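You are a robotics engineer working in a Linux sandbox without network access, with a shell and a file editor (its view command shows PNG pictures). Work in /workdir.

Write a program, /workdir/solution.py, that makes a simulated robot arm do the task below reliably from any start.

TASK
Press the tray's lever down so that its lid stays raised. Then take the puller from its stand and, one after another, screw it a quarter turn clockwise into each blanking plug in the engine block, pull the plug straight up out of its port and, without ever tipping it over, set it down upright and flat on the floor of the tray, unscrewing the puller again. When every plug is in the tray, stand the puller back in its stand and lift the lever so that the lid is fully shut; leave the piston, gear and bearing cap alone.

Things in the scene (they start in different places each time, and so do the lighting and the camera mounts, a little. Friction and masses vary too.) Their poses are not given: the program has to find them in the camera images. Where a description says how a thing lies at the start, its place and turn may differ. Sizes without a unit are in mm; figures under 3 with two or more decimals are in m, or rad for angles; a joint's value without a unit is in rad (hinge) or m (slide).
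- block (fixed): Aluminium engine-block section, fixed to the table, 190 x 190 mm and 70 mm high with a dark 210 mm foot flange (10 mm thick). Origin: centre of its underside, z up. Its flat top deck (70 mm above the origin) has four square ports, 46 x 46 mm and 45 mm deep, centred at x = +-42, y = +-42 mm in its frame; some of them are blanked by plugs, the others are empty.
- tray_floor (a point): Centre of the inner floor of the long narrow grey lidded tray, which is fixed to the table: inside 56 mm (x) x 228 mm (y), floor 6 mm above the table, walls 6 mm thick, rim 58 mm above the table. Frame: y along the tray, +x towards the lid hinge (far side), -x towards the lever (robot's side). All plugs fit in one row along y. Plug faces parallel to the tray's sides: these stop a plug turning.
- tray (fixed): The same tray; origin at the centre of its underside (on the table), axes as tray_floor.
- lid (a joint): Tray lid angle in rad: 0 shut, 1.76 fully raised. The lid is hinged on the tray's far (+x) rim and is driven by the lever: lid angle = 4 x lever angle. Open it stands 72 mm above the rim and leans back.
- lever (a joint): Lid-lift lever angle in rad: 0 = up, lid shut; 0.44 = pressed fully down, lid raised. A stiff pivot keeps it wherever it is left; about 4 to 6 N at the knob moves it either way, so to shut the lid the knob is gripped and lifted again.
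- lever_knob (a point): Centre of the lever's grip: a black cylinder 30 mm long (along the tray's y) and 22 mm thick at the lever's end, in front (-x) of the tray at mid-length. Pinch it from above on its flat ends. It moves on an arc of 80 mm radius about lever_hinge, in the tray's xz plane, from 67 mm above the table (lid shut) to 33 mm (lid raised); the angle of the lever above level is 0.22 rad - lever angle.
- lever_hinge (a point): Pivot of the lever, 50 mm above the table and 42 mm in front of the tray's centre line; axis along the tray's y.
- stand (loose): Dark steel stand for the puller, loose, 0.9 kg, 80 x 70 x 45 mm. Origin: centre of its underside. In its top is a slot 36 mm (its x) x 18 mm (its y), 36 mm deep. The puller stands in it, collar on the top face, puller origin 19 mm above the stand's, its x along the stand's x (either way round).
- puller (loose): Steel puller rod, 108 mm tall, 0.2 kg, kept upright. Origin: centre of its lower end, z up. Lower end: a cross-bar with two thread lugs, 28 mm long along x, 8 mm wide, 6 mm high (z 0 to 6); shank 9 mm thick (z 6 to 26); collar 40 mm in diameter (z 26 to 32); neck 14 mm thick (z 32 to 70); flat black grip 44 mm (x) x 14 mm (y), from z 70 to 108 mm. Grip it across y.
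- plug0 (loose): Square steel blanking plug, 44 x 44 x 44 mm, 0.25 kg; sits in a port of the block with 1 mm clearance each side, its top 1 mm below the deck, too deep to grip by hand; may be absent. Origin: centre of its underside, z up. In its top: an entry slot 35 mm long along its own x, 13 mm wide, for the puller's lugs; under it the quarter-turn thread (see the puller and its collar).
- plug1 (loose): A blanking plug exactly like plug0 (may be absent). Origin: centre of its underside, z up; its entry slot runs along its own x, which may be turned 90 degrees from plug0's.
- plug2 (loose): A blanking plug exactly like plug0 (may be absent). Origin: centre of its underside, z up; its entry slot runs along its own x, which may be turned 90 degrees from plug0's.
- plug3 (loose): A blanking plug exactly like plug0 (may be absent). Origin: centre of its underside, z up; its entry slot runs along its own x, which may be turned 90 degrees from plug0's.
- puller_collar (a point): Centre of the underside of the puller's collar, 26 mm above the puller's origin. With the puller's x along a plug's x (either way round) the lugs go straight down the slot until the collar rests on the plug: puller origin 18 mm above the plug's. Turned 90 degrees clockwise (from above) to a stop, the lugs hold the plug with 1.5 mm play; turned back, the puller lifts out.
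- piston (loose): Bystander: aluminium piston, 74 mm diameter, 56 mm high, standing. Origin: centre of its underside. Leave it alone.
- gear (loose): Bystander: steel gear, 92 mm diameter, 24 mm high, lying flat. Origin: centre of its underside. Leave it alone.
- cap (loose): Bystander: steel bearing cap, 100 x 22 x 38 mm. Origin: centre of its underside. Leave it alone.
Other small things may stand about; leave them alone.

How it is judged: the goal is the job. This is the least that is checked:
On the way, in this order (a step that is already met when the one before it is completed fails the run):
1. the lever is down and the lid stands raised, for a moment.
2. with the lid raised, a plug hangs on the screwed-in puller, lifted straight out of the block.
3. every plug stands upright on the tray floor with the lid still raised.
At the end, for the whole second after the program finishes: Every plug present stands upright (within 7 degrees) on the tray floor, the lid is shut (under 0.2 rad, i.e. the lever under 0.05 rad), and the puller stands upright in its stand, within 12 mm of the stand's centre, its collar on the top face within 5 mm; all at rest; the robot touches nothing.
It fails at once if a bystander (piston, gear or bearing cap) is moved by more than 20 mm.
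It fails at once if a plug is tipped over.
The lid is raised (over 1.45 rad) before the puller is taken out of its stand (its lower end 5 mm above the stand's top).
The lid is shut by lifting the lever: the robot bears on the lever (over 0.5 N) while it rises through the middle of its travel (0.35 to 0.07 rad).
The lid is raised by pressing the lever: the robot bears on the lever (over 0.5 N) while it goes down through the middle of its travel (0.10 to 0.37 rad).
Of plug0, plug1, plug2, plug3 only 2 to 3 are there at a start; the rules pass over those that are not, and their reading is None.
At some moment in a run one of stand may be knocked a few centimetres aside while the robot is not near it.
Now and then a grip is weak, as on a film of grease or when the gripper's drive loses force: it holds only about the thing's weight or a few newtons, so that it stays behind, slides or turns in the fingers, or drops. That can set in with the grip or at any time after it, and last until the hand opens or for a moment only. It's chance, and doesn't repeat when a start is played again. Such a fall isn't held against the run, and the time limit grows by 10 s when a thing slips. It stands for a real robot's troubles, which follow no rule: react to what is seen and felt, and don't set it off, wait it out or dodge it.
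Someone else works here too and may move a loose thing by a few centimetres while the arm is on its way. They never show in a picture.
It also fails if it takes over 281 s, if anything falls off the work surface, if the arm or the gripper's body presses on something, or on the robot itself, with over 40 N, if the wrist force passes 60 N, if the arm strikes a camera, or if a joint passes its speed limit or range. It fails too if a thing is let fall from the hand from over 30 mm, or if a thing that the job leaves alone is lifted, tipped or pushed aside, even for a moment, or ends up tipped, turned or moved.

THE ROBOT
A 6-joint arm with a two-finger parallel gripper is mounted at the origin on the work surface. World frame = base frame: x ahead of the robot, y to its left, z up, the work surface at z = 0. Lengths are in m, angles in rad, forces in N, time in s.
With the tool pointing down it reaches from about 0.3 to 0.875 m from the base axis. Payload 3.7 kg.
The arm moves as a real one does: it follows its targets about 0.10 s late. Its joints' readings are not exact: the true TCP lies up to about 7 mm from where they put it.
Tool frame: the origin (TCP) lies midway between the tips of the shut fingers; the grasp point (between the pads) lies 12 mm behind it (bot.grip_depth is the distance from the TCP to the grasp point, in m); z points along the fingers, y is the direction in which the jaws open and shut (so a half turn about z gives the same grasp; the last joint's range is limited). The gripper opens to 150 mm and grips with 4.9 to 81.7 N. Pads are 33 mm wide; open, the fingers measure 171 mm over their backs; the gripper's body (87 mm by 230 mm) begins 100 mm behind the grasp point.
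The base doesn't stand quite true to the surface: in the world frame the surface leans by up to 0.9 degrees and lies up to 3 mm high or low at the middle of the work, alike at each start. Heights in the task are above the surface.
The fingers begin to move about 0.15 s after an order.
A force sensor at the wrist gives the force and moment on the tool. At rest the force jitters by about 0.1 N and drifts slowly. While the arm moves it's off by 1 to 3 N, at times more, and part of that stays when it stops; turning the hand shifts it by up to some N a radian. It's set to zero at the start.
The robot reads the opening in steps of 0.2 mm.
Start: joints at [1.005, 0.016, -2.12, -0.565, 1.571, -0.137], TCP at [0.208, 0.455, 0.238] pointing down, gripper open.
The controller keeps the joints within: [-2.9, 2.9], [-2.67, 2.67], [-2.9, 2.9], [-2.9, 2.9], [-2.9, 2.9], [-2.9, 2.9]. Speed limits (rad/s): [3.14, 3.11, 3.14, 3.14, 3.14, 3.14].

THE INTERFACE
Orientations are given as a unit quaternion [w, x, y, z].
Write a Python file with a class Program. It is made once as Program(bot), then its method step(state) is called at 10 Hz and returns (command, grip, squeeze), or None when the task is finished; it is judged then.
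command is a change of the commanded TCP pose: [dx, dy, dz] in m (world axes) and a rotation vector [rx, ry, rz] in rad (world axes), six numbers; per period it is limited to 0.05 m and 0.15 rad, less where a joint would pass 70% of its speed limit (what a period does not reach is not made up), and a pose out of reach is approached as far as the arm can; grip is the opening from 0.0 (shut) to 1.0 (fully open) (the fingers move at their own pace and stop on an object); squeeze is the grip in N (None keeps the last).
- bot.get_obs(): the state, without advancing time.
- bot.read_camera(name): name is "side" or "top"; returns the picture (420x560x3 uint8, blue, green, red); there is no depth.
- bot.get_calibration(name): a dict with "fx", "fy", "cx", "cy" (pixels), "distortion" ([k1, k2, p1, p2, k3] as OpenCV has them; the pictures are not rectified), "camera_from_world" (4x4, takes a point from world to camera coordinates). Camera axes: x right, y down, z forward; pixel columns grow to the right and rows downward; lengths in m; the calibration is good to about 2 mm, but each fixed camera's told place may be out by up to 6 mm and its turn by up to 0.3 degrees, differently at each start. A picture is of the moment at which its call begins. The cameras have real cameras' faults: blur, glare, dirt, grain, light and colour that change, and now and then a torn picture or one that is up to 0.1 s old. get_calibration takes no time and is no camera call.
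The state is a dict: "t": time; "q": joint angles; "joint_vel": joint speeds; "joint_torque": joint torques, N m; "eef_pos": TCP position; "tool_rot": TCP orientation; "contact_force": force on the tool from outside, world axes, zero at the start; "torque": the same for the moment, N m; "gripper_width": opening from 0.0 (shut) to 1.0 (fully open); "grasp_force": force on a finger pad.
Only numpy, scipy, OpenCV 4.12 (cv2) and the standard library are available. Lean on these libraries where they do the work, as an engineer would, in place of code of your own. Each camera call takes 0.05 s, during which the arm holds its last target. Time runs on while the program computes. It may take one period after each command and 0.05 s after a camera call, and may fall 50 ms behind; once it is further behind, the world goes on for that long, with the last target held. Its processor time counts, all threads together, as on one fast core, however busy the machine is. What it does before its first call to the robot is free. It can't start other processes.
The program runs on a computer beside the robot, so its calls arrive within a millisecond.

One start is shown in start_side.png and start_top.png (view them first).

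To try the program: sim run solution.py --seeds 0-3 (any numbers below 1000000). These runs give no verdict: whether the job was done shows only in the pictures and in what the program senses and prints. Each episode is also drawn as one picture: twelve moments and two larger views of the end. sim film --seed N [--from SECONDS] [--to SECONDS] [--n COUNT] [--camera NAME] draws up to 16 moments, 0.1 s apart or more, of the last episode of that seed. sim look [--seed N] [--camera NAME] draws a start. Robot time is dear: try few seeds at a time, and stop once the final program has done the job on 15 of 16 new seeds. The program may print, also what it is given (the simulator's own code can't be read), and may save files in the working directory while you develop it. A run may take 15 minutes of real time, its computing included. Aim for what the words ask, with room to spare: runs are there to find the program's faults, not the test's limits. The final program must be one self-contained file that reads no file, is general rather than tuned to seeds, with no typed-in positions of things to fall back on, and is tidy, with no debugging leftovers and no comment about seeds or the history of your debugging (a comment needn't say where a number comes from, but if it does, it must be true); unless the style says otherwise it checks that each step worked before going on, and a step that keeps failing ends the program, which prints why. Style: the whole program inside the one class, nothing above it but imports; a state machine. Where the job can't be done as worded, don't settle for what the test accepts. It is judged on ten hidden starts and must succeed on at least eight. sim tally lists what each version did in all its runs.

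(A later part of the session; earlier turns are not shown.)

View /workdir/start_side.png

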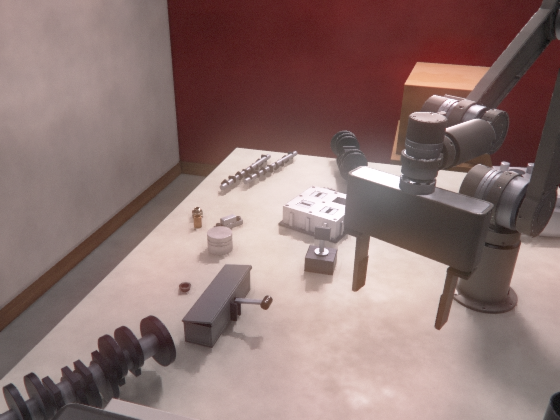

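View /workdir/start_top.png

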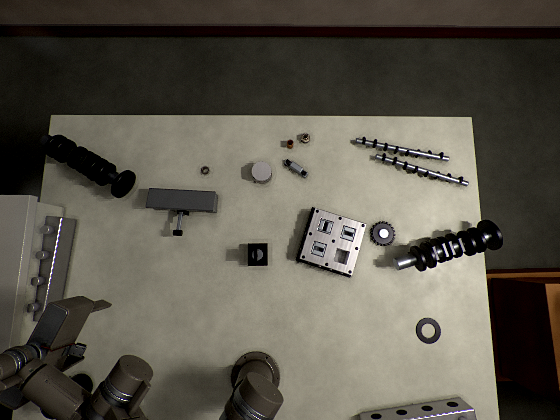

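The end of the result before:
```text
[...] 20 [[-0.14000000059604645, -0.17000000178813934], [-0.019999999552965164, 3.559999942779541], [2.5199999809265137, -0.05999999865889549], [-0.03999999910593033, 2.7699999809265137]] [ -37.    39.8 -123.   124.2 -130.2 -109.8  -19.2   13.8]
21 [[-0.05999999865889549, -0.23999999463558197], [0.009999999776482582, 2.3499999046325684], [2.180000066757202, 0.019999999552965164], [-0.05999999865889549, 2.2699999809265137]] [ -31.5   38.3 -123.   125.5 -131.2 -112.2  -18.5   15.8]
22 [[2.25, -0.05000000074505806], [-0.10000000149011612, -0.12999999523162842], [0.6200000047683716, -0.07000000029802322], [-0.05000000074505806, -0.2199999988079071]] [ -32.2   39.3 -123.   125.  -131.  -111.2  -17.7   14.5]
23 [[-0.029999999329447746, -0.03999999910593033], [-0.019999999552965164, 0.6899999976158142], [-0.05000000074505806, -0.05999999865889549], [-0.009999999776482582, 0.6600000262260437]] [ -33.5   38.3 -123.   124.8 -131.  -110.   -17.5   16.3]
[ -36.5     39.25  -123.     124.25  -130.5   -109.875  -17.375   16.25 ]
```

```bash
cd /workdir; cat > exp1.py <<'E'
exec(open('/workdir/vis.py').read())
import pickle,time
from scipy.spatial.transform import Rotation as R
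V=Program
class Program(V):
    def __init__(s,bot):
        s.bot=bot;s.g=s.run();s.grip=1.;s.sq=20;s.log=[];s.tag='';s.cmd=None;s.pics={}
    def step(s,st):
        s.st=st
        if s.cmd is None: s.cmd=st['eef_pos'].copy();s.rot=R.from_quat(st['tool_rot'],scalar_first=True)
        try: c=next(s.g)
        except StopIteration:
            pickle.dump((s.log,s.pics),open('exp1.pkl','wb'));return None
        s.log.append(dict(st,cmd=s.cmd.copy(),tag=s.tag))
        return c,s.grip,s.sq
    def to(s,p,r=None):
        r=r or s.rot
        c=np.r_[p-s.cmd,(r*s.rot.inv()).as_rotvec()];s.cmd=np.array(p,float);s.rot=r;return c
    def wait(s,n):
        for i in range(n): yield np.zeros(6)
    def move(s,p,yaw=None,v=.2):
        r0=s.rot;p0=s.cmd;r=r0 if yaw is None else R.from_euler('xz',[np.pi,yaw]);w=(r*r0.inv()).as_rotvec()
        n=int(max(2,15*np.linalg.norm(p-p0)/v,15*np.linalg.norm(w)/1.0))
        for i in range(1,n+1):
            u=.5-.5*np.cos(np.pi*i/n);yield s.to(p0+u*(p-p0),R.from_rotvec(u*w)*r0)
        yield from s.wait(4)
    def touch(s,d,L,v,th):
        f0=s.st['contact_force'];d=np.array(d,float)
        for i in range(int(L/v*10)):
            if -(s.st['contact_force']-f0)@d>th: break
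            yield s.to(s.cmd+d*v*.1)
        yield from s.wait(5)
    def pic(s,n): s.pics[n]=[s.bot.read_camera(c) for c in('top','side')]
    def run(s):
        t=time.process_time()
        v=s.make_view('top',[s.bot.read_camera('top') for i in range(5)])
        s.block=s.search(v,'block',s.AREA)[1];tray=s.search(v,'tray',s.AREA,[(s.block,(.11,.11))])[1];st=s.search(v,'puller',s.AREA)[1]
        print(s.block,tray,st,s.bot.get_obs()['t'],time.process_time()-t)
        T=lambda *p:s.place(tray,p)
        s.grip=.45
        s.tag='go';yield from s.move(T(-.12,0,.2),tray[2]);yield from s.move(T(-.12,0,.1))
        s.tag='down';yield from s.touch([0,0,-1],.048,.03,8)
        s.tag='pinch';s.sq=5;s.grip=0;yield from s.wait(20)
        s.pic('pinch')
        s.tag='centre'
        y=s.place([0,0,tray[2]],[0,1,0]);f=s.st['contact_force']@y;off=(s.st['gripper_width']*.15-.03)/2*np.sign(f)
        yield from s.move(s.cmd+y*off,v=.01);s.sq=30;yield from s.wait(5)
        s.tag='press';yield from s.touch([0,0,-1],.045,.015,14)
        s.tag='open';s.grip=.4;yield from s.wait(10)
        s.tag='up';yield from s.move(T(-.12,0,.15));s.grip=0;s.sq=30
        yield from s.move(T(0,0,.15),tray[2]+np.pi/2)
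        s.pic('tray')
        s.tag='in';yield from s.move(T(0,0,.08));yield from s.touch([0,0,-1],.04,.03,8)
        x=s.place([0,0,tray[2]],[1,0,0])
        s.tag='+x';yield from s.touch(x,.04,.01,5)
        s.tag='-x';yield from s.move(s.cmd-x*.01);yield from s.touch(-x,.04,.02,5)
        s.tag='floor';yield from s.move(s.cmd+x*.017);yield from s.touch([0,0,-1],.05,.015,5)
        s.tag='stand';yield from s.move(T(0,0,.17));s.grip=.35
        yield from s.move(s.place(st,[0,0,.17]),st[2]);s.pic('stand')
        yield from s.move(s.place(s.block,[0,0,.2]),st[2]);s.pic('block')
E
sim run exp1.py --seeds 1; cat > pl.py <<'E'
import pickle,numpy as np,cv2
L,P=pickle.load(open('exp1.pkl','rb'))
np.set_printoptions(suppress=True,linewidth=200,precision=2)
for i,l in enumerate(L):
    if l['tag'] in('go','up','stand') and i%3: continue
    print('%.1f'%l['t'],l['tag'],(l['eef_pos']*1000).round(1),((l['cmd']-l['eef_pos'])*1000).round(1),l['contact_force'].round(1),l['torque'].round(2),'%.1f %.1f'%(l['gripper_width']*150,l['grasp_force']))
cv2.imwrite('z.png',np.hstack([np.vstack(p) for p in P.values()]))
E
python3 pl.py
```

View /workdir/z.png

```text
seed 1: ran (38.53 s, 1.07 s of it while the program computed)
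  peaks (forces smoothed over 0.04 s; joint_speed as a share of its limit): {'wrist_N': 50.04, 'joint_speed': 0.36}
  printed:
    [ 0.63694207 -0.24660053  0.10671394] [0.48408417 0.29425863 0.10884633] [ 5.71679798e-01 -5.24870710e-05  4.20187124e-01] 1.325 2.092376044
seed 1 drawn, picture: /workdir/pics/film_27_1.png
1 run
0.0 go [207.8 454.6 238.2] [ 1.3 -1.5 -0.3] [0. 0. 0.] [0.01 0.   0.  ] 150.1 0.0
1.6 go [214.1 448.1 236.8] [ 14.2 -16.2  -3.6] [-0.8  1.3 -0.6] [0.04 0.03 0.01] 130.7 0.0
1.9 go [241.  418.2 230.4] [ 23.8 -26.6  -6.1] [0.7 0.  0.6] [ 0.02  0.01 -0.01] 78.0 0.0
2.2 go [281.2 373.7 220.7] [ 26.5 -29.5  -6.8] [ 2.2  1.2 -0.4] [ 0. -0.  0.] 67.5 0.0
2.5 go [323.2 327.4 211.4] [ 21.1 -23.6  -6.4] [-0.9  1.1  1.5] [-0.02 -0.01 -0.01] 67.5 0.0
2.8 go [354.1 293.1 203.9] [  9.3 -10.4  -3.6] [-0.4 -0.5  0.6] [-0.04 -0.02 -0.  ] 67.5 0.0
3.1 go [364.8 281.5 200.5] [ 0.  -0.3 -0.5] [-0.5 -0.2  0.2] [-0.02 -0.02 -0.  ] 67.5 0.0
3.4 go [364.9 281.5 200.5] [-0.1 -0.2 -5.4] [-0.5  0.3  0. ] [-0.   -0.   -0.01] 67.5 0.0
3.7 go [366.3 282.3 180.4] [ -1.5  -1.  -41.5] [ 0.5  0.6 -0.1] [-0.   -0.    0.01] 67.5 0.0
4.0 go [364.  281.  116.9] [  0.8   0.2 -16.9] [-2.   0.4 -1.3] [-0.01  0.01 -0.01] 67.5 0.0
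4.3 go [364.1 281.1  99.2] [0.7 0.2 0.8] [-0.4 -0.   0. ] [-0.01 -0.   -0.  ] 67.5 0.0
4.5 down [364.6 281.3 100.4] [ 0.2 -0.1 -3.4] [-0.3  0.1 -0.1] [-0.01  0.01 -0.01] 67.5 0.0
4.6 down [365.5 281.8 100.8] [-0.7 -0.6 -6.8] [-0.2 -0.2  0.3] [-0.01  0.02 -0.01] 67.5 0.0
4.7 down [366.3 282.2  99. ] [-1.5 -1.  -8. ] [-0.2 -0.1  0.7] [-0.   -0.01 -0.  ] 67.5 0.0
4.8 down [365.4 281.8  94.8] [-0.6 -0.5 -6.8] [-0.3  0.3 -0.3] [-0.01  0.01 -0.  ] 67.5 0.0
4.9 down [365.  281.5  91.1] [-0.2 -0.3 -6.1] [-0.7  0.1 -0.3] [ 0. -0. -0.] 67.5 0.0
5.0 down [364.9 281.5  87.9] [-0.1 -0.3 -5.9] [-0.6 -0.3  0.2] [-0.01  0.   -0.  ] 67.5 0.0
5.1 down [364.9 281.5  84.9] [-0.1 -0.2 -5.9] [-0.2 -0.2  0.5] [-0.   -0.01 -0.  ] 67.5 0.0
5.2 down [364.9 281.5  81.9] [-0.1 -0.2 -5.9] [-0.4  0.5  0.3] [ 0.   -0.01  0.  ] 67.5 0.0
5.3 down [364.9 281.4  78.9] [-0.1 -0.2 -5.9] [-1.  -0.1  0.5] [-0.01 -0.    0.01] 67.5 0.0
5.4 down [364.9 281.4  75.9] [-0.1 -0.1 -5.9] [-0.5 -0.2 -0.4] [-0.01  0.01 -0.  ] 67.5 0.0
5.5 down [364.9 281.4  72.9] [-0.1 -0.1 -5.9] [-0.1 -0.1  0.4] [-0.01 -0.    0.  ] 67.5 0.0
5.6 down [364.9 281.4  69.9] [-0.1 -0.1 -5.9] [-0.8  0.3  0.1] [-0.01  0.   -0.  ] 67.5 0.0
5.7 down [364.9 281.4  66.9] [-0.1 -0.1 -5.9] [-0.7  0.1 -0.1] [-0.01  0.   -0.  ] 67.5 0.0
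5.8 down [364.9 281.4  63.9] [-0.1 -0.1 -5.9] [-0.7 -0.1  0.1] [-0.02 -0.    0.01] 67.5 0.0
5.9 down [364.9 281.4  60.9] [-0.1 -0.1 -5.9] [-0.9  0.3 -0.4] [ 0.  0. -0.] 67.5 0.0
6.0 down [364.9 281.4  57.9] [-0.1 -0.1 -5.9] [-0.6 -0.1 -0. ] [-0. -0.  0.] 67.5 0.0
6.1 down [364.9 281.4  54.9] [-0.1 -0.1 -2.9] [-0.4  0.3 -0. ] [-0.  0. -0.] 67.5 0.0
6.2 down [364.6 281.2  52.1] [ 0.2  0.1 -0.1] [-0.6  0.5 -0.1] [-0.01  0.01  0.  ] 67.5 0.0
6.3 down [364.6 281.2  51.8] [0.2 0.1 0.2] [-0.6  0.  -0. ] [-0.01 -0.02 -0.  ] 67.5 0.0
6.4 down [364.6 281.2  51.8] [0.2 0.  0.2] [-0.5  0.2  0.2] [-0.01  0.01 -0.01] 67.5 0.0
6.5 down [364.6 281.2  51.8] [0.2 0.  0.2] [-0.5 -0.1  0. ] [-0.01 -0.01  0.  ] 67.5 0.0
6.6 pinch [364.7 281.2  51.9] [0.1 0.  0.1] [-0.6  0.3  0.1] [-0.  0. -0.] 67.5 0.0
6.7 pinch [364.7 281.3  52.1] [ 0.1 -0.  -0.1] [-0.7 -0.2  0.4] [-0.  0. -0.] 67.5 0.0
6.8 pinch [364.8 281.3  52.2] [ 0.  -0.1 -0.2] [-0.7  0.1  0.3] [ 0.   -0.01  0.01] 63.6 0.0
6.9 pinch [364.9 280.8  52.2] [-0.1  0.4 -0.2] [ -3.3 -12.9   2.9] [-3.22  0.52 -0.21] 48.6 6.0
7.0 pinch [365.2 279.1  51.9] [-0.4  2.1  0.1] [ -3.2 -10.4   4.8] [-2.61  0.57 -0.18] 45.4 5.0
7.1 pinch [365.2 279.   51.9] [-0.4  2.2  0.1] [ -3.5 -10.3   5.2] [-2.61  0.69 -0.2 ] 45.1 5.0
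7.2 pinch [365.2 279.   51.9] [-0.4  2.2  0.1] [ -3.6 -10.5   5.1] [-2.6   0.73 -0.2 ] 45.1 5.0
7.3 pinch [365.2 279.   51.9] [-0.4  2.2  0.1] [ -3.5 -10.4   5. ] [-2.61  0.73 -0.2 ] 45.1 5.0
7.4 pinch [365.2 279.   51.9] [-0.4  2.2  0.1] [ -3.8 -10.5   4.9] [-2.6   0.73 -0.19] 45.1 5.0
7.5 pinch [365.2 279.   51.9] [-0.4  2.2  0.1] [ -3.7 -10.3   4.9] [-2.6   0.72 -0.2 ] 45.1 5.0
7.6 pinch [365.2 279.   51.9] [-0.4  2.2  0.1] [ -3.5 -10.2   5. ] [-2.6   0.72 -0.19] 45.1 5.0
7.7 pinch [365.2 279.   51.9] [-0.4  2.2  0.1] [ -3.6 -10.4   4.9] [-2.6   0.73 -0.2 ] 45.1 5.0
7.8 pinch [365.2 279.   51.9] [-0.4  2.2  0.1] [ -3.6 -10.2   5.1] [-2.6   0.72 -0.2 ] 45.1 5.0
7.9 pinch [365.2 279.   51.9] [-0.4  2.2  0.1] [ -3.7 -10.4   5. ] [-2.59  0.73 -0.2 ] 45.1 5.0
8.0 pinch [365.2 279.   51.9] [-0.4  2.2  0.1] [ -3.8 -10.3   4.9] [-2.61  0.73 -0.2 ] 45.1 5.0
8.1 pinch [365.2 279.   51.9] [-0.4  2.2  0.1] [ -3.4 -10.4   5.1] [-2.6   0.72 -0.2 ] 45.1 5.0
8.2 pinch [365.2 279.   51.9] [-0.4  2.2  0.1] [ -3.9 -10.6   5.2] [-2.61  0.73 -0.19] 45.1 5.0
8.3 pinch [365.2 279.   51.9] [-0.4  2.2  0.1] [ -3.6 -10.3   5.1] [-2.6   0.72 -0.2 ] 45.1 5.0
8.4 pinch [365.2 279.   51.9] [-0.4  2.2  0.1] [ -3.7 -10.6   5. ] [-2.61  0.72 -0.2 ] 45.1 5.0
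8.5 pinch [365.2 279.   51.9] [-0.4  2.2  0.1] [ -3.7 -10.4   5. ] [-2.61  0.73 -0.19] 45.1 5.0
8.6 centre [365.2 279.   51.9] [-0.4  2.   0.1] [ -3.4 -10.7   5.1] [-2.6   0.73 -0.2 ] 45.1 5.0
8.8 centre [365.2 279.   51.9] [-0.4  1.6  0.1] [ -3.8 -10.5   5.2] [-2.6   0.75 -0.19] 45.1 5.0
8.9 centre [365.3 278.8  51.9] [-0.3  1.1  0.1] [ -3.8 -10.3   5.4] [-2.6   0.65 -0.19] 44.7 5.0
9.0 centre [365.3 278.3  51.9] [-0.3  0.7  0.1] [ -2.9 -10.4   5.7] [-2.59  0.54 -0.18] 43.6 5.0
9.1 centre [365.4 277.6  51.9] [-0.3  0.4  0.1] [ -3.2 -10.1   5.6] [-2.59  0.54 -0.17] 42.4 5.0
9.2 centre [365.5 276.7  51.9] [-0.2  0.2  0.1] [ -2.5 -10.2   5.7] [-2.58  0.53 -0.17] 40.4 5.0
9.3 centre [365.6 275.7  51.9] [-0.3  0.2  0.1] [ -3.1 -10.2   5.6] [-2.57  0.52 -0.16] 38.3 5.0
9.4 centre [365.8 274.6  52. ] [-0.3  0.4  0. ] [ -3.  -10.    5.3] [-2.57  0.52 -0.16] 36.1 5.0
9.5 centre [365.9 273.6  52. ] [-0.3  0.7  0. ] [ -3.  -10.4   5.3] [-2.56  0.49 -0.15] 34.2 5.0
9.6 centre [366.  272.7  52. ] [-0.4  1.1  0. ] [ -2.8 -10.4   5.7] [-2.55  0.48 -0.15] 32.3 5.0
9.7 centre [366.1 272.   52. ] [-0.4  1.7  0. ] [ -2.5 -10.5   5.4] [-2.55  0.48 -0.14] 31.0 5.0
9.8 centre [366.1 271.6  52. ] [-0.5  2.1  0. ] [-2.7 -9.7  5.3] [-2.41  0.46 -0.14] 30.1 5.0
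9.9 centre [366.1 271.6  52. ] [-0.5  2.1  0. ] [-2.7 -8.8  4.5] [-2.22  0.45 -0.14] 30.1 5.0
10.0 centre [366.1 271.6  52. ] [-0.5  2.1  0. ] [-2.7 -8.8  4.3] [-2.21  0.44 -0.14] 30.1 5.0
10.1 centre [366.1 271.6  52. ] [-0.5  2.1  0. ] [-2.7 -8.7  4.6] [-2.21  0.44 -0.15] 30.1 5.0
10.2 centre [366.1 271.6  52. ] [-0.5  2.1  0. ] [-2.7 -8.8  4.4] [-2.22  0.44 -0.15] 30.1 5.0
10.3 centre [366.1 271.6  52. ] [-0.5  2.1  0. ] [-3.1 -9.4  6. ] [-2.41  0.52 -0.39] 29.9 30.0
10.4 centre [366.1 271.6  52. ] [-0.5  2.1  0. ] [-3.  -9.3  6. ] [-2.4   0.52 -0.38] 29.9 30.0
10.5 centre [366.1 271.6  52. ] [-0.5  2.1  0. ] [-3.4 -9.5  5.8] [-2.4   0.52 -0.39] 29.9 30.0
10.6 centre [366.1 271.6  52. ] [-0.5  2.1  0. ] [-3.1 -9.5  5.9] [-2.4   0.53 -0.39] 29.9 30.0
10.7 press [366.1 271.6  52. ] [-0.5  2.1 -1.5] [-3.1 -9.6  5.7] [-2.41  0.53 -0.39] 29.9 30.0
10.8 press [366.1 271.6  52. ] [-0.5  2.1 -3. ] [-4.  -9.6  3.9] [-2.5   0.71 -0.39] 29.9 30.0
10.9 press [366.  271.5  51.2] [-0.4  2.1 -3.7] [ -9.2 -10.8  10.9] [-2.91  1.77 -0.42] 29.9 30.0
11.0 press [366.  271.6  49.7] [-0.4  2.1 -3.7] [ -8.2 -11.4   9.8] [-2.74  1.55 -0.37] 29.9 30.0
11.1 press [366.  271.6  48.2] [-0.4  2.1 -3.7] [ -7.7 -11.1   9.3] [-2.72  1.51 -0.36] 29.9 30.0
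11.2 press [366.  271.6  46.7] [-0.4  2.1 -3.7] [ -7.7 -11.2   9.2] [-2.74  1.44 -0.37] 29.9 30.0
11.3 press [366.  271.6  45.2] [-0.4  2.1 -3.7] [ -7.2 -11.2   9. ] [-2.76  1.36 -0.37] 29.9 30.0
11.4 press [366.  271.6  43.7] [-0.4  2.1 -3.7] [ -6.6 -11.6   8.4] [-2.8   1.27 -0.37] 29.9 30.0
11.5 press [366.1 271.6  42.2] [-0.5  2.1 -3.7] [ -6.4 -12.3   8.3] [-2.87  1.16 -0.36] 29.9 30.0
11.6 press [366.1 271.6  40.7] [-0.5  2.1 -3.7] [ -6.  -12.4   8.2] [-2.93  1.04 -0.36] 29.9 30.0
11.7 press [366.2 271.6  39.3] [-0.6  2.1 -3.8] [ -5.8 -12.6   8.3] [-2.91  0.98 -0.36] 29.9 30.0
11.8 press [366.3 271.6  37.8] [-0.7  2.1 -3.8] [ -5.1 -12.1   8. ] [-2.9   0.87 -0.37] 29.9 30.0
11.9 press [366.4 271.6  36.3] [-0.8  2.1 -3.8] [ -4.7 -12.2   8.1] [-2.89  0.78 -0.36] 29.9 30.0
12.0 press [366.5 271.6  34.9] [-0.9  2.1 -3.9] [ -3.9 -12.4   7.6] [-2.89  0.68 -0.35] 29.9 30.0
12.1 press [366.6 271.6  33.4] [-1.   2.1 -3.9] [ -3.7 -11.9   7.2] [-2.82  0.6  -0.35] 29.9 30.0
12.2 press [366.7 271.6  32. ] [-1.1  2.1 -4. ] [ -3.6 -11.7   7.9] [-2.82  0.49 -0.35] 29.9 30.0
12.3 press [366.8 271.6  30.6] [-1.2  2.1 -4.1] [ -2.8 -11.9   7.2] [-2.8   0.38 -0.35] 29.9 30.0
12.4 press [367.  271.7  29.1] [-1.4  2.  -4.1] [ -2.8 -11.9   7.5] [-2.79  0.26 -0.35] 29.9 30.0
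12.5 press [367.2 271.7  27.7] [-1.5  2.  -4.2] [ -2.3 -11.7   7.5] [-2.78  0.14 -0.35] 29.9 30.0
12.6 press [367.3 271.7  26.3] [-1.7  2.  -4.3] [ -1.6 -11.5   7.3] [-2.76  0.02 -0.34] 29.9 30.0
12.7 press [367.5 271.7  24.9] [-1.9  2.  -4.4] [ -1.4 -11.8   7.3] [-2.75 -0.11 -0.34] 29.9 30.0
12.8 press [367.7 271.7  23.5] [-2.1  2.  -4.5] [ -0.7 -11.3   7.2] [-2.74 -0.24 -0.34] 29.9 30.0
12.9 press [367.9 271.7  22.1] [-2.3  2.  -4.6] [  0.4 -11.5   7.4] [-2.72 -0.38 -0.34] 29.9 30.0
13.0 press [368.1 271.7  20.7] [-2.5  1.9 -4.7] [  0.3 -11.4   7.2] [-2.73 -0.51 -0.34] 29.9 30.0
13.1 press [368.3 271.8  19.3] [-2.7  1.9 -4.8] [  1.4 -11.    7.4] [-2.71 -0.66 -0.33] 29.9 30.0
13.2 press [368.5 271.8  17.9] [-2.9  1.9 -4.9] [  2.1 -11.5   7.2] [-2.71 -0.8  -0.34] 29.9 30.0
13.3 press [368.7 271.8  16.5] [-3.1  1.9 -5. ] [  2.7 -11.1   7.1] [-2.71 -0.95 -0.34] 29.9 30.0
13.4 press [369.  271.9  15.7] [-3.4  1.8 -4.2] [ -9.2 -17.4  31.9] [-4.26  1.88 -0.44] 29.9 30.0
13.5 press [369.3 272.   15.3] [-3.6  1.7 -3.8] [ -9.4 -17.7  35.6] [-4.36  1.95 -0.4 ] 29.9 30.0
13.6 press [369.3 272.   15.2] [-3.7  1.7 -3.7] [-11.6 -18.5  38.6] [-4.63  2.46 -0.47] 29.9 30.0
13.7 press [369.3 272.   15.2] [-3.7  1.7 -3.7] [-11.9 -18.5  38.3] [-4.63  2.47 -0.48] 29.9 30.0
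13.8 press [369.3 272.   15.2] [-3.7  1.7 -3.7] [-12.  -18.4  38.3] [-4.63  2.46 -0.48] 29.9 30.0
13.9 open [369.3 272.   15.2] [-3.7  1.7 -3.7] [-11.9 -18.4  38.3] [-4.64  2.47 -0.47] 29.9 30.0
14.0 open [369.3 272.   15.2] [-3.7  1.7 -3.7] [-11.6 -18.7  38.3] [-4.64  2.46 -0.48] 29.9 30.0
14.1 open [368.1 273.2  14.5] [-2.5  0.5 -3. ] [ 0.4  0.1 -0.2] [-0.   -0.04 -0.  ] 33.8 0.0
14.2 open [366.7 273.7  13.2] [-1.1 -0.  -1.7] [-0.5 -0.   0.5] [-0.   -0.    0.01] 49.0 0.0
14.3 open [366.2 273.6  12.5] [-0.6  0.1 -1. ] [-0.6  0.1  0.2] [-0.01  0.   -0.01] 58.7 0.0
14.4 open [366.  273.7  12.2] [-0.4 -0.  -0.7] [-0.3 -0.1 -0.1] [-0.01  0.   -0.  ] 59.8 0.0
14.5 open [365.9 273.8  12. ] [-0.3 -0.1 -0.5] [-0.7  0.1 -0. ] [-0.01 -0.01 -0.  ] 60.0 0.0
14.6 open [365.8 273.8  11.9] [-0.2 -0.1 -0.4] [-0.5  0.1 -0. ] [-0.01  0.    0.  ] 60.0 0.0
14.7 open [365.7 273.9  11.9] [-0.1 -0.2 -0.4] [-0.5  0.   0. ] [-0.01 -0.   -0.01] 60.0 0.0
14.8 open [365.7 273.9  11.9] [-0.1 -0.2 -0.4] [-0.5 -0.2  0.2] [-0.01  0.    0.01] 60.0 0.0
14.9 up [365.7 273.9  11.8] [-0.1  0.   3. ] [-0.4 -0.1  0.1] [-0.  0. -0.] 60.0 0.0
15.2 up [364.  273.8  25. ] [ 1.3  2.5 34.4] [-0.6 -0.2 -1.6] [-0.01  0.01 -0.01] 60.0 0.0
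15.5 up [364.9 277.5  82.7] [ 0.   2.1 38.7] [-1.2  0.8  0.4] [ 0.   -0.01 -0.  ] 60.0 0.0
15.8 up [365.7 281.2 139. ] [-0.9  0.1 11. ] [-0.3  0.3 -0. ] [ 0. -0. -0.] 60.0 0.0
16.1 up [364.8 281.4 150.5] [-0.1 -0.2 -0.5] [-0.6 -0.2 -0. ] [-0.01 -0.01 -0.  ] 60.0 0.0
16.4 up [364.7 281.3 150. ] [ 2.3  0.2 -0. ] [-0.5 -0.3 -0. ] [-0.01  0.01 -0.  ] 60.0 0.0
16.7 up [370.  282.3 150.2] [ 8.2  0.4 -0.2] [-0.6  0.7 -0.2] [0.   0.01 0.  ] 23.4 0.0
17.0 up [384.3 283.8 150.2] [12.7  0.9 -0.2] [-0.4  0.1  0.5] [-0.01  0.    0.  ] 0.4 0.0
17.3 up [405.2 286.1 150.2] [15.2  1.2 -0.2] [-0.4 -1.  -1.5] [0.   0.01 0.  ] 0.4 0.0
17.6 up [429.3 288.6 150.1] [15.1  1.3 -0.1] [-0.7  0.2  0.3] [ 0.    0.   -0.01] 0.4 0.0
17.9 up [452.5 291.2 150.1] [12.6  1.  -0.1] [0.6 0.7 0. ] [0. 0. 0.] 0.4 0.0
18.2 up [471.1 293.2 150. ] [ 8.1  0.5 -0. ] [-0.   0.2  0.7] [ 0.   -0.    0.01] 0.4 0.0
18.5 up [481.9 294.4 150. ] [ 2.2 -0.1  0. ] [-0.1  0.5  0.6] [0.   0.   0.01] 0.4 0.0
18.8 up [484.  294.5 150.1] [ 0.1 -0.2 -0.1] [0.4 0.2 0.1] [ 0.01  0.   -0.  ] 0.4 0.0
19.0 in [484.  294.4 150.1] [ 0.  -0.1 -6.8] [0.1 0.1 0.2] [0.   0.01 0.01] 0.4 0.0
19.2 in [484.6 294.6 149.6] [ -0.5  -0.3 -23.8] [ 0.4 -0.   0.8] [ 0.01  0.02 -0.01] 0.4 0.0
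19.3 in [486.1 295.3 143.2] [ -2.  -1. -39.] [ 0.6 -0.6  1.9] [ 0.02 -0.01 -0.  ] 0.4 0.0
19.4 in [485.9 295.2 125.6] [ -1.8  -0.9 -38.9] [1.4 0.1 1.2] [ 0.02  0.01 -0.01] 0.4 0.0
19.5 in [484.6 294.6 103.3] [ -0.5  -0.3 -23.3] [ 0.1 -0.5 -0.5] [0.01 0.02 0.  ] 0.4 0.0
19.6 in [483.  293.9  85.4] [ 1.1  0.4 -5.4] [-0.5  0.1 -1.2] [ 0.01  0.03 -0.  ] 0.4 0.0
19.7 in [482.8 293.8  78.5] [1.3 0.5 1.5] [-0.2  0.2 -1.1] [ 0.    0.01 -0.  ] 0.4 0.0
19.8 in [483.8 294.2  79.3] [0.3 0.  0.7] [0.8 0.  0.3] [ 0.01 -0.01 -0.01] 0.4 0.0
19.9 in [484.2 294.4  80.3] [-0.1 -0.2 -0.3] [ 0.2  0.1 -0.4] [ 0.01  0.01 -0.  ] 0.4 0.0
20.0 in [484.4 294.5  80.7] [-0.3 -0.3 -3.7] [ 0.2  0.3 -0.2] [ 0.01  0.02 -0.  ] 0.4 0.0
20.1 in [485.  294.8  81.1] [-0.9 -0.5 -7.1] [-0.2  0.5  0.5] [ 0.    0.01 -0.  ] 0.4 0.0
20.2 in [485.3 295.   79. ] [-1.2 -0.7 -8. ] [0.5 1.1 0.8] [ 0.01  0.   -0.  ] 0.4 0.0
20.3 in [484.6 294.6  74.8] [-0.5 -0.4 -6.8] [ 0.4  0.2 -0.1] [0.01 0.02 0.  ] 0.4 0.0
20.4 in [484.2 294.5  71.1] [-0.2 -0.2 -6.1] [ 1.   0.9 -0.6] [ 0.01  0.01 -0.01] 0.4 0.0
20.5 in [484.2 294.5  67.9] [-0.1 -0.2 -5.9] [0.4 0.5 0.2] [ 0.01  0.01 -0.01] 0.4 0.0
20.6 in [484.2 294.4  64.9] [-0.1 -0.2 -5.9] [-0.  -0.6 -0. ] [ 0.01  0.02 -0.01] 0.4 0.0
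20.7 in [484.2 294.4  61.9] [-0.2 -0.1 -5.9] [ 0.2 -0.2  0.3] [ 0.  0. -0.] 0.4 0.0
20.8 in [484.2 294.4  58.9] [-0.1 -0.1 -5.9] [0.1 0.1 0.4] [ 0.01  0.01 -0.  ] 0.4 0.0
20.9 in [484.2 294.4  55.9] [-0.1 -0.1 -5.9] [ 0.3 -0.2  0. ] [0.02 0.01 0.  ] 0.4 0.0
21.0 in [484.2 294.4  52.9] [-0.1 -0.1 -5.9] [0.4 0.5 0.1] [ 0.01  0.01 -0.  ] 0.4 0.0
21.1 in [484.2 294.4  49.9] [-0.1 -0.1 -5.9] [0.3 0.6 0.3] [ 0.    0.01 -0.  ] 0.4 0.0
21.2 in [484.2 294.4  46.9] [-0.1 -0.1 -5.9] [-0.1  0.  -0.6] [ 0.01  0.01 -0.01] 0.4 0.0
21.3 in [484.2 294.4  43.9] [-0.1 -0.1 -2.9] [ 0.2  0.3 -0. ] [ 0.02  0.   -0.  ] 0.4 0.0
21.4 in [483.9 294.2  41.2] [ 0.1  0.  -0.2] [ 0.4  0.2 -0.1] [ 0.01  0.01 -0.01] 0.4 0.0
21.5 in [483.9 294.2  40.8] [0.2 0.  0.2] [0.2 0.4 0.3] [0.01 0.   0.  ] 0.4 0.0
21.6 in [484.  294.2  40.8] [0.1 0.  0.2] [0.2 0.3 0.1] [ 0.01  0.01 -0.01] 0.4 0.0
21.7 in [484.  294.2  40.8] [0.1 0.  0.2] [0.1 0.1 0.3] [ 0.02  0.01 -0.  ] 0.4 0.0
21.8 +x [484.  294.3  40.8] [1.1 0.1 0.2] [0.3 0.4 0.3] [ 0.01  0.01 -0.01] 0.4 0.0
21.9 +x [484.  294.3  40.8] [2.1 0.2 0.2] [ 0.1  0.1 -0.1] [0.   0.03 0.  ] 0.4 0.0
22.0 +x [485.1 294.7  41.5] [ 2.  -0.1 -0.5] [0.  0.3 0.2] [ 0.    0.01 -0.  ] 0.4 0.0
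22.1 +x [486.5 295.   42.1] [ 1.5 -0.3 -1.1] [ 0.4  0.4 -0.1] [ 0.01  0.01 -0.01] 0.4 0.0
22.2 +x [487.6 295.   42.2] [ 1.4 -0.2 -1.2] [0.6 0.1 0.2] [0.01 0.01 0.  ] 0.4 0.0
22.3 +x [488.5 295.   41.8] [ 1.6 -0.1 -0.8] [ 0.2  0.4 -0.2] [ 0.02  0.01 -0.  ] 0.4 0.0
22.4 +x [489.4 295.   41.6] [ 1.7 -0.  -0.6] [ 0.4  0.2 -0.1] [ 0.02  0.01 -0.  ] 0.4 0.0
22.5 +x [490.3 295.1  41.4] [ 1.7  0.  -0.4] [0.  0.  0.3] [ 0.    0.01 -0.  ] 0.4 0.0
22.6 +x [491.3 295.2  41.4] [ 1.7  0.  -0.4] [-0.1  0.2  0.3] [ 0.01  0.01 -0.  ] 0.4 0.0
22.7 +x [492.3 295.3  41.4] [ 1.7  0.  -0.4] [0.5 0.1 0.2] [0.01 0.01 0.  ] 0.4 0.0
22.8 +x [493.3 295.4  41.3] [ 1.7  0.  -0.3] [0.4 0.3 0.2] [ 0.01  0.   -0.  ] 0.4 0.0
22.9 +x [494.3 295.5  41.3] [ 1.7  0.  -0.3] [0.5 0.4 0.3] [ 0.01 -0.    0.  ] 0.4 0.0
23.0 +x [495.3 295.6  41.3] [ 1.7  0.  -0.3] [0.1 0.3 0.2] [0.01 0.01 0.  ] 0.4 0.0
23.1 +x [496.3 295.7  41.3] [ 1.8  0.  -0.3] [-0.1  0.4 -0.1] [0.   0.01 0.  ] 0.4 0.0
23.2 +x [497.2 295.8  41.3] [ 1.8  0.  -0.3] [0.5 0.3 0.1] [ 0.01  0.01 -0.  ] 0.4 0.0
23.3 +x [498.2 296.   41.3] [ 1.8  0.  -0.3] [-0.2  0.3  0.2] [ 0.    0.01 -0.01] 0.4 0.0
23.4 +x [499.2 296.1  41.3] [ 1.8  0.  -0.3] [0.2 0.5 0.1] [0.   0.01 0.  ] 0.4 0.0
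23.5 +x [500.2 296.2  41.3] [ 1.8  0.  -0.3] [0.2 0.3 0. ] [ 0.01  0.01 -0.  ] 0.4 0.0
23.6 +x [500.9 296.3  41.1] [ 1.1 -0.1 -0.1] [-5.8 -0.7  4.5] [-0.22  1.39 -0.07] 0.4 3.1
23.7 +x [500.9 296.4  40.8] [ 1.1 -0.2  0.2] [-9.  -1.2  6.6] [-0.44  2.07 -0.11] 0.4 4.6
23.8 +x [500.9 296.4  40.8] [ 1.1 -0.2  0.2] [-9.1 -1.7  7.7] [-0.51  2.19 -0.13] 0.4 4.9
23.9 +x [500.9 296.4  40.8] [ 1.1 -0.2  0.2] [-9.4 -1.5  7.7] [-0.5   2.2  -0.12] 0.4 4.9
24.0 +x [500.9 296.4  40.8] [ 1.1 -0.2  0.2] [-9.3 -1.4  7.6] [-0.51  2.19 -0.13] 0.4 4.9
24.1 -x [500.9 296.4  40.8] [-3.9 -0.7  0.2] [-9.3 -1.7  7.8] [-0.51  2.19 -0.12] 0.4 4.9
24.2 -x [500.6 296.1  40.7] [-8.5 -1.   0.3] [0.6 0.5 0. ] [ 0.   -0.03 -0.  ] 0.4 0.0
24.3 -x [497.2 295.1  40.4] [-5.1  0.   0.6] [ 1.  -0.5  0.2] [ 0.   -0.02 -0.  ] 0.4 0.0
24.4 -x [492.2 294.4  40.2] [-0.2  0.7  0.8] [ 0.  -0.2 -0.3] [-0.01  0.07 -0.01] 0.4 0.0
24.5 -x [491.8 294.7  40.7] [0.3 0.4 0.3] [ 0.6  0.4 -0.2] [ 0.01  0.01 -0.  ] 0.4 0.0
24.6 -x [491.8 294.9  40.8] [0.2 0.3 0.2] [ 0.2  0.5 -0.2] [ 0.01  0.01 -0.  ] 0.4 0.0
24.7 -x [491.8 295.   40.9] [-1.7 -0.   0.1] [0.5 0.5 0.2] [ 0.01  0.01 -0.01] 0.4 0.0
24.8 -x [492.  295.2  41.3] [-3.9 -0.5 -0.3] [ 0.6  0.5 -0.1] [ 0.01 -0.01 -0.01] 0.4 0.0
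24.9 -x [490.6 295.3  41.7] [-4.6 -0.8 -0.7] [ 0.5  0.4 -0. ] [ 0.01 -0.   -0.01] 0.4 0.0
25.0 -x [488.1 294.9  41.5] [-4.  -0.6 -0.5] [0.8 0.2 0.1] [-0.    0.01 -0.  ] 0.4 0.0
25.1 -x [486.  294.6  41.4] [-3.9 -0.6 -0.4] [0.7 0.4 0.1] [ 0.01  0.01 -0.  ] 0.4 0.0
25.2 -x [483.9 294.4  41.4] [-3.8 -0.6 -0.4] [0.3 0.2 0.2] [ 0.01  0.01 -0.  ] 0.4 0.0
25.3 -x [481.9 294.2  41.4] [-3.8 -0.6 -0.4] [0.7 0.3 0.4] [ 0.01  0.   -0.  ] 0.4 0.0
25.4 -x [479.9 294.   41.4] [-3.8 -0.6 -0.4] [-0.   0.5  0.4] [ 0.01  0.01 -0.  ] 0.4 0.0
25.5 -x [477.9 293.7  41.3] [-3.8 -0.6 -0.3] [ 0.4  0.2 -0.3] [ 0.01  0.   -0.  ] 0.4 0.0
25.6 -x [475.9 293.5  41.3] [-3.8 -0.5 -0.3] [ 0.7  0.1 -0.2] [ 0.    0.01 -0.01] 0.4 0.0
25.7 -x [473.9 293.3  41.3] [-3.8 -0.5 -0.3] [ 0.7  0.  -0.1] [ 0.01  0.01 -0.01] 0.4 0.0
25.8 -x [472.  293.1  41.3] [-3.8 -0.5 -0.3] [0.6 0.2 0.3] [ 0.01  0.01 -0.  ] 0.4 0.0
25.9 -x [470.  292.8  41.3] [-3.8 -0.5 -0.3] [0.8 0.6 0.2] [ 0.    0.01 -0.01] 0.4 0.0
26.0 -x [468.  292.6  41.3] [-3.8 -0.5 -0.3] [0.5 0.4 0. ] [ 0.01  0.01 -0.01] 0.4 0.0
26.1 -x [466.8 292.4  41.7] [-2.6 -0.3 -0.7] [ 8.7  2.5 -5.4] [ 0.44 -2.   -0.12] 0.4 4.1
26.2 -x [466.7 292.2  42.4] [-2.5 -0.1 -1.4] [13.7  3.4 -8.5] [ 0.67 -3.24 -0.17] 0.4 6.6
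26.3 -x [466.7 292.2  42.5] [-2.5 -0.1 -1.5] [14.3  3.7 -9.6] [ 0.7  -3.36 -0.17] 0.4 6.8
26.4 -x [466.7 292.2  42.5] [-2.5 -0.1 -1.5] [14.   3.6 -9.7] [ 0.7  -3.36 -0.16] 0.4 6.8
26.5 -x [466.7 292.2  42.5] [-2.5 -0.1 -1.5] [14.   3.8 -9.7] [ 0.71 -3.37 -0.17] 0.4 6.8
26.6 floor [466.7 292.2  42.5] [ 5.9  0.8 -1.5] [14.   3.7 -9.6] [ 0.7  -3.36 -0.17] 0.4 6.8
26.7 floor [467.1 292.5  42.4] [14.   1.4 -1.4] [-1.   0.2  0.1] [ 0.    0.1  -0.01] 0.4 0.0
26.8 floor [472.9 293.8  42.2] [ 8.2  0.1 -1.2] [-1.3  0.2  0.4] [ 0.02  0.05 -0.  ] 0.4 0.0
26.9 floor [481.2 294.9  42.6] [-0.1 -1.  -1.6] [1.3 0.8 1.4] [ 0.03 -0.11  0.  ] 0.4 0.0
27.0 floor [482.  294.6  42. ] [-0.9 -0.6 -1. ] [0.3 0.4 0. ] [-0.    0.01  0.  ] 0.4 0.0
27.1 floor [481.5 294.4  41.6] [-0.4 -0.5 -0.6] [0.1 0.  0.2] [ 0.    0.01 -0.01] 0.4 0.0
27.2 floor [481.3 294.3  41.5] [-0.2 -0.4 -2. ] [ 0.3  0.1 -0.1] [0.01 0.01 0.  ] 0.4 0.0
27.3 floor [481.1 294.2  41.2] [-0.  -0.3 -3.2] [0.4 0.2 0.3] [ 0.01  0.01 -0.01] 0.4 0.0
27.4 floor [481.  294.   39.7] [ 0.1 -0.1 -3.2] [0.4 0.4 0.3] [ 0.    0.01 -0.01] 0.4 0.0
27.5 floor [481. 294.  38.] [ 0.1 -0.  -3. ] [ 0.2 -0.   0.3] [ 0.    0.01 -0.  ] 0.4 0.0
27.6 floor [481.  294.   36.4] [ 0.1 -0.  -2.9] [0.5 0.2 0.3] [0.01 0.01 0.  ] 0.4 0.0
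27.7 floor [481.1 294.   35. ] [ 0.  -0.1 -3. ] [0.3 0.5 0. ] [ 0.01  0.   -0.  ] 0.4 0.0
27.8 floor [481.1 294.   33.5] [-0.  -0.1 -3. ] [-0.1  0.4  0.7] [0.01 0.01 0.  ] 0.4 0.0
27.9 floor [481.2 294.1  32.1] [-0.1 -0.1 -3.1] [0.1 0.3 0.5] [0.01 0.02 0.  ] 0.4 0.0
28.0 floor [481.2 294.1  30.6] [-0.1 -0.1 -3.1] [0.4 0.6 0.1] [ 0.01  0.02 -0.  ] 0.4 0.0
28.1 floor [481.2 294.1  29.1] [-0.1 -0.1 -3.1] [0.6 0.4 0.4] [ 0.02  0.   -0.01] 0.4 0.0
28.2 floor [481.2 294.1  27.6] [-0.1 -0.1 -3.1] [0.7 0.4 0.4] [ 0.01  0.01 -0.01] 0.4 0.0
28.3 floor [481.2 294.1  26.1] [-0.1 -0.1 -3.1] [ 0.6 -0.1  0.2] [ 0.01  0.01 -0.01] 0.4 0.0
28.4 floor [481.2 294.1  24.6] [-0.1 -0.1 -3.1] [ 0.1 -0.3  0.2] [ 0.01  0.   -0.01] 0.4 0.0
28.5 floor [481.2 294.1  23.1] [-0.1 -0.1 -3.1] [0.5 0.1 0.6] [ 0.01  0.01 -0.01] 0.4 0.0
28.6 floor [481.2 294.1  21.6] [-0.1 -0.1 -3.1] [ 0.2 -0.  -0.1] [ 0.02  0.01 -0.  ] 0.4 0.0
28.7 floor [481.2 294.1  20.1] [-0.1 -0.2 -3.1] [-0.2  0.2  0.2] [0.   0.01 0.  ] 0.4 0.0
28.8 floor [481.2 294.1  18.6] [-0.1 -0.2 -3.1] [0.4 0.4 0.1] [ 0.01  0.01 -0.01] 0.4 0.0
28.9 floor [481.2 294.1  17.1] [-0.1 -0.2 -3.1] [0.1 0.3 0.4] [ 0.01  0.   -0.  ] 0.4 0.0
29.0 floor [481.2 294.1  15.6] [-0.1 -0.1 -3.1] [0.6 0.4 0.2] [0.   0.01 0.  ] 0.4 0.0
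29.1 floor [481.2 294.1  14.1] [-0.1 -0.2 -3.1] [0.5 0.6 0.1] [ 0.    0.02 -0.  ] 0.4 0.0
29.2 floor [481.2 294.1  12.6] [-0.1 -0.2 -3.1] [-0.3  0.7 -0.1] [ 0.01  0.01 -0.01] 0.4 0.0
29.3 floor [481.2 294.1  11.1] [-0.1 -0.2 -3.1] [-0.2 -0.1 -0. ] [ 0.    0.01 -0.  ] 0.4 0.0
29.4 floor [481.2 294.1   9.6] [-0.1 -0.2 -3.1] [0.1 0.4 0.3] [0.01 0.   0.  ] 0.4 0.0
29.5 floor [481.2 294.1   8.1] [-0.1 -0.2 -3.1] [0.2 0.3 0. ] [ 0.02  0.01 -0.01] 0.4 0.0
29.6 floor [481.2 294.1   6.6] [-0.1 -0.2 -3.1] [0.6 0.2 0.2] [ 0.01  0.   -0.01] 0.4 0.0
29.7 floor [481.2 294.1   5.1] [-0.1 -0.2 -3.1] [0.4 0.5 0.3] [ 0.01  0.01 -0.  ] 0.4 0.0
29.8 floor [481.2 294.1   3.6] [-0.1 -0.1 -3.1] [0.3 0.2 0.2] [ 0.01  0.01 -0.  ] 0.4 0.0
29.9 floor [481.5 294.2   3.2] [-0.4 -0.3 -2.7] [-19.1  -8.6  32.9] [-2.37  4.87 -0.07] 0.4 16.3
30.0 floor [481.5 294.2   3.2] [-0.4 -0.3 -2.7] [-24.6 -11.2  42.8] [-3.05  6.22 -0.08] 0.4 21.4
30.1 floor [481.5 294.2   3.2] [-0.4 -0.3 -2.7] [-24.  -10.8  41.6] [-3.01  6.14 -0.08] 0.4 20.7
30.2 floor [481.5 294.2   3.2] [-0.4 -0.3 -2.7] [-24.  -11.1  41.5] [-3.    6.14 -0.08] 0.4 20.7
30.3 floor [481.5 294.2   3.2] [-0.4 -0.3 -2.7] [-24.2 -10.8  41.4] [-3.    6.14 -0.07] 0.4 20.7
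30.6 stand [480.4 293.7   4.1] [ 1.1  0.3 21.3] [ 0.5 -0.1 -0.4] [-0.    0.01 -0.  ] 0.4 0.0
30.9 stand [480.9 293.7  44.1] [ 1.7  0.4 41.2] [ 0.9 -0.5 -1. ] [0.01 0.   0.  ] 0.4 0.0
31.2 stand [482.9 294.2 109.2] [ 0.8 -0.  35.9] [0.3 0.9 1. ] [0.01 0.01 0.  ] 0.4 0.0
31.5 stand [484.4 294.6 160.1] [-0.3 -0.4  9.9] [ 0.6  1.1 -0. ] [ 0.01  0.01 -0.  ] 0.4 0.0
31.8 stand [483.9 294.3 169.8] [ 0.2 -0.   0.2] [ 0.   0.3 -0. ] [ 0.01  0.01 -0.  ] 0.4 0.0
32.1 stand [484.1 294.1 169.9] [ 1.6 -5.3  0.1] [ 0.2  0.2 -0.2] [0.01 0.02 0.  ] 0.4 0.0
32.4 stand [488.1 280.7 170. ] [  5.8 -19.5   0. ] [-0.1  1.4 -1. ] [ 0.05  0.01 -0.  ] 37.0 0.0
32.7 stand [498.8 245.1 170.3] [  8.9 -30.3  -0.3] [ 0.4 -0.1  0.6] [0.04 0.01 0.  ] 52.5 0.0
33.0 stand [514.1 193.5 170.3] [ 10.8 -36.4  -0.3] [-1.1  1.3  1.4] [ 0.02  0.   -0.  ] 52.5 0.0
33.3 stand [531.3 134.1 170.4] [ 11.2 -36.3  -0.4] [ 0.1 -1.   1.8] [ 0.01 -0.   -0.  ] 52.5 0.0
33.6 stand [548.8  76.8 171.4] [  9.  -30.1  -1.4] [-0.3  0.8  0.8] [-0. -0. -0.] 52.5 0.0
33.9 stand [562.3  31.  171.4] [  5.8 -18.9  -1.4] [-1.2 -0.5  0.6] [-0.01  0.    0.  ] 52.5 0.0
34.2 stand [570.2   4.9 170.7] [ 1.4 -5.  -0.7] [-1.3 -0.7  0.1] [-0.02 -0.01 -0.  ] 52.5 0.0
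34.5 stand [571.7   0.3 170.3] [-0.  -0.3 -0.3] [-0.5 -0.1  0.2] [ 0.   -0.01 -0.  ] 52.5 0.0
34.9 stand [571.8  -0.  170.4] [ 1.6 -6.7  0.4] [-0.4 -0.   0. ] [ 0.03  0.01 -0.01] 52.5 0.0
35.2 stand [576.2 -16.4 172.4] [  6.  -23.4   2.5] [-1.7 -0.4  0.5] [0.04 0.01 0.  ] 52.5 0.0
35.5 stand [587.4 -58.8 177.5] [  8.9 -34.3   3.8] [ 0.7 -0.3  1.2] [0.02 0.01 0.  ] 52.5 0.0
35.8 stand [ 602.7 -116.4  184.5] [  9.7 -37.2   4.2] [ 0.2  0.6 -0.1] [ 0.02 -0.    0.01] 52.5 0.0
36.1 stand [ 618.3 -175.9  191.7] [  8.1 -30.9   3.5] [-0.4 -0.9  0.5] [-0.01 -0.01  0.  ] 52.5 0.0
36.4 stand [ 630.5 -222.8  197.3] [  4.6 -17.1   1.9] [ 0.8 -1.3  0. ] [-0.02 -0.01  0.  ] 52.5 0.0
36.7 stand [ 636.6 -245.   200. ] [ 0.4 -1.6 -0. ] [-0.1 -0.1  0.4] [-0.02 -0.02  0.01] 52.5 0.0
37.0 stand [ 636.9 -246.3  200.2] [ 0.  -0.3 -0.2] [-0.2 -0.1  0.5] [ 0.01 -0.01 -0.01] 52.5 0.0
```

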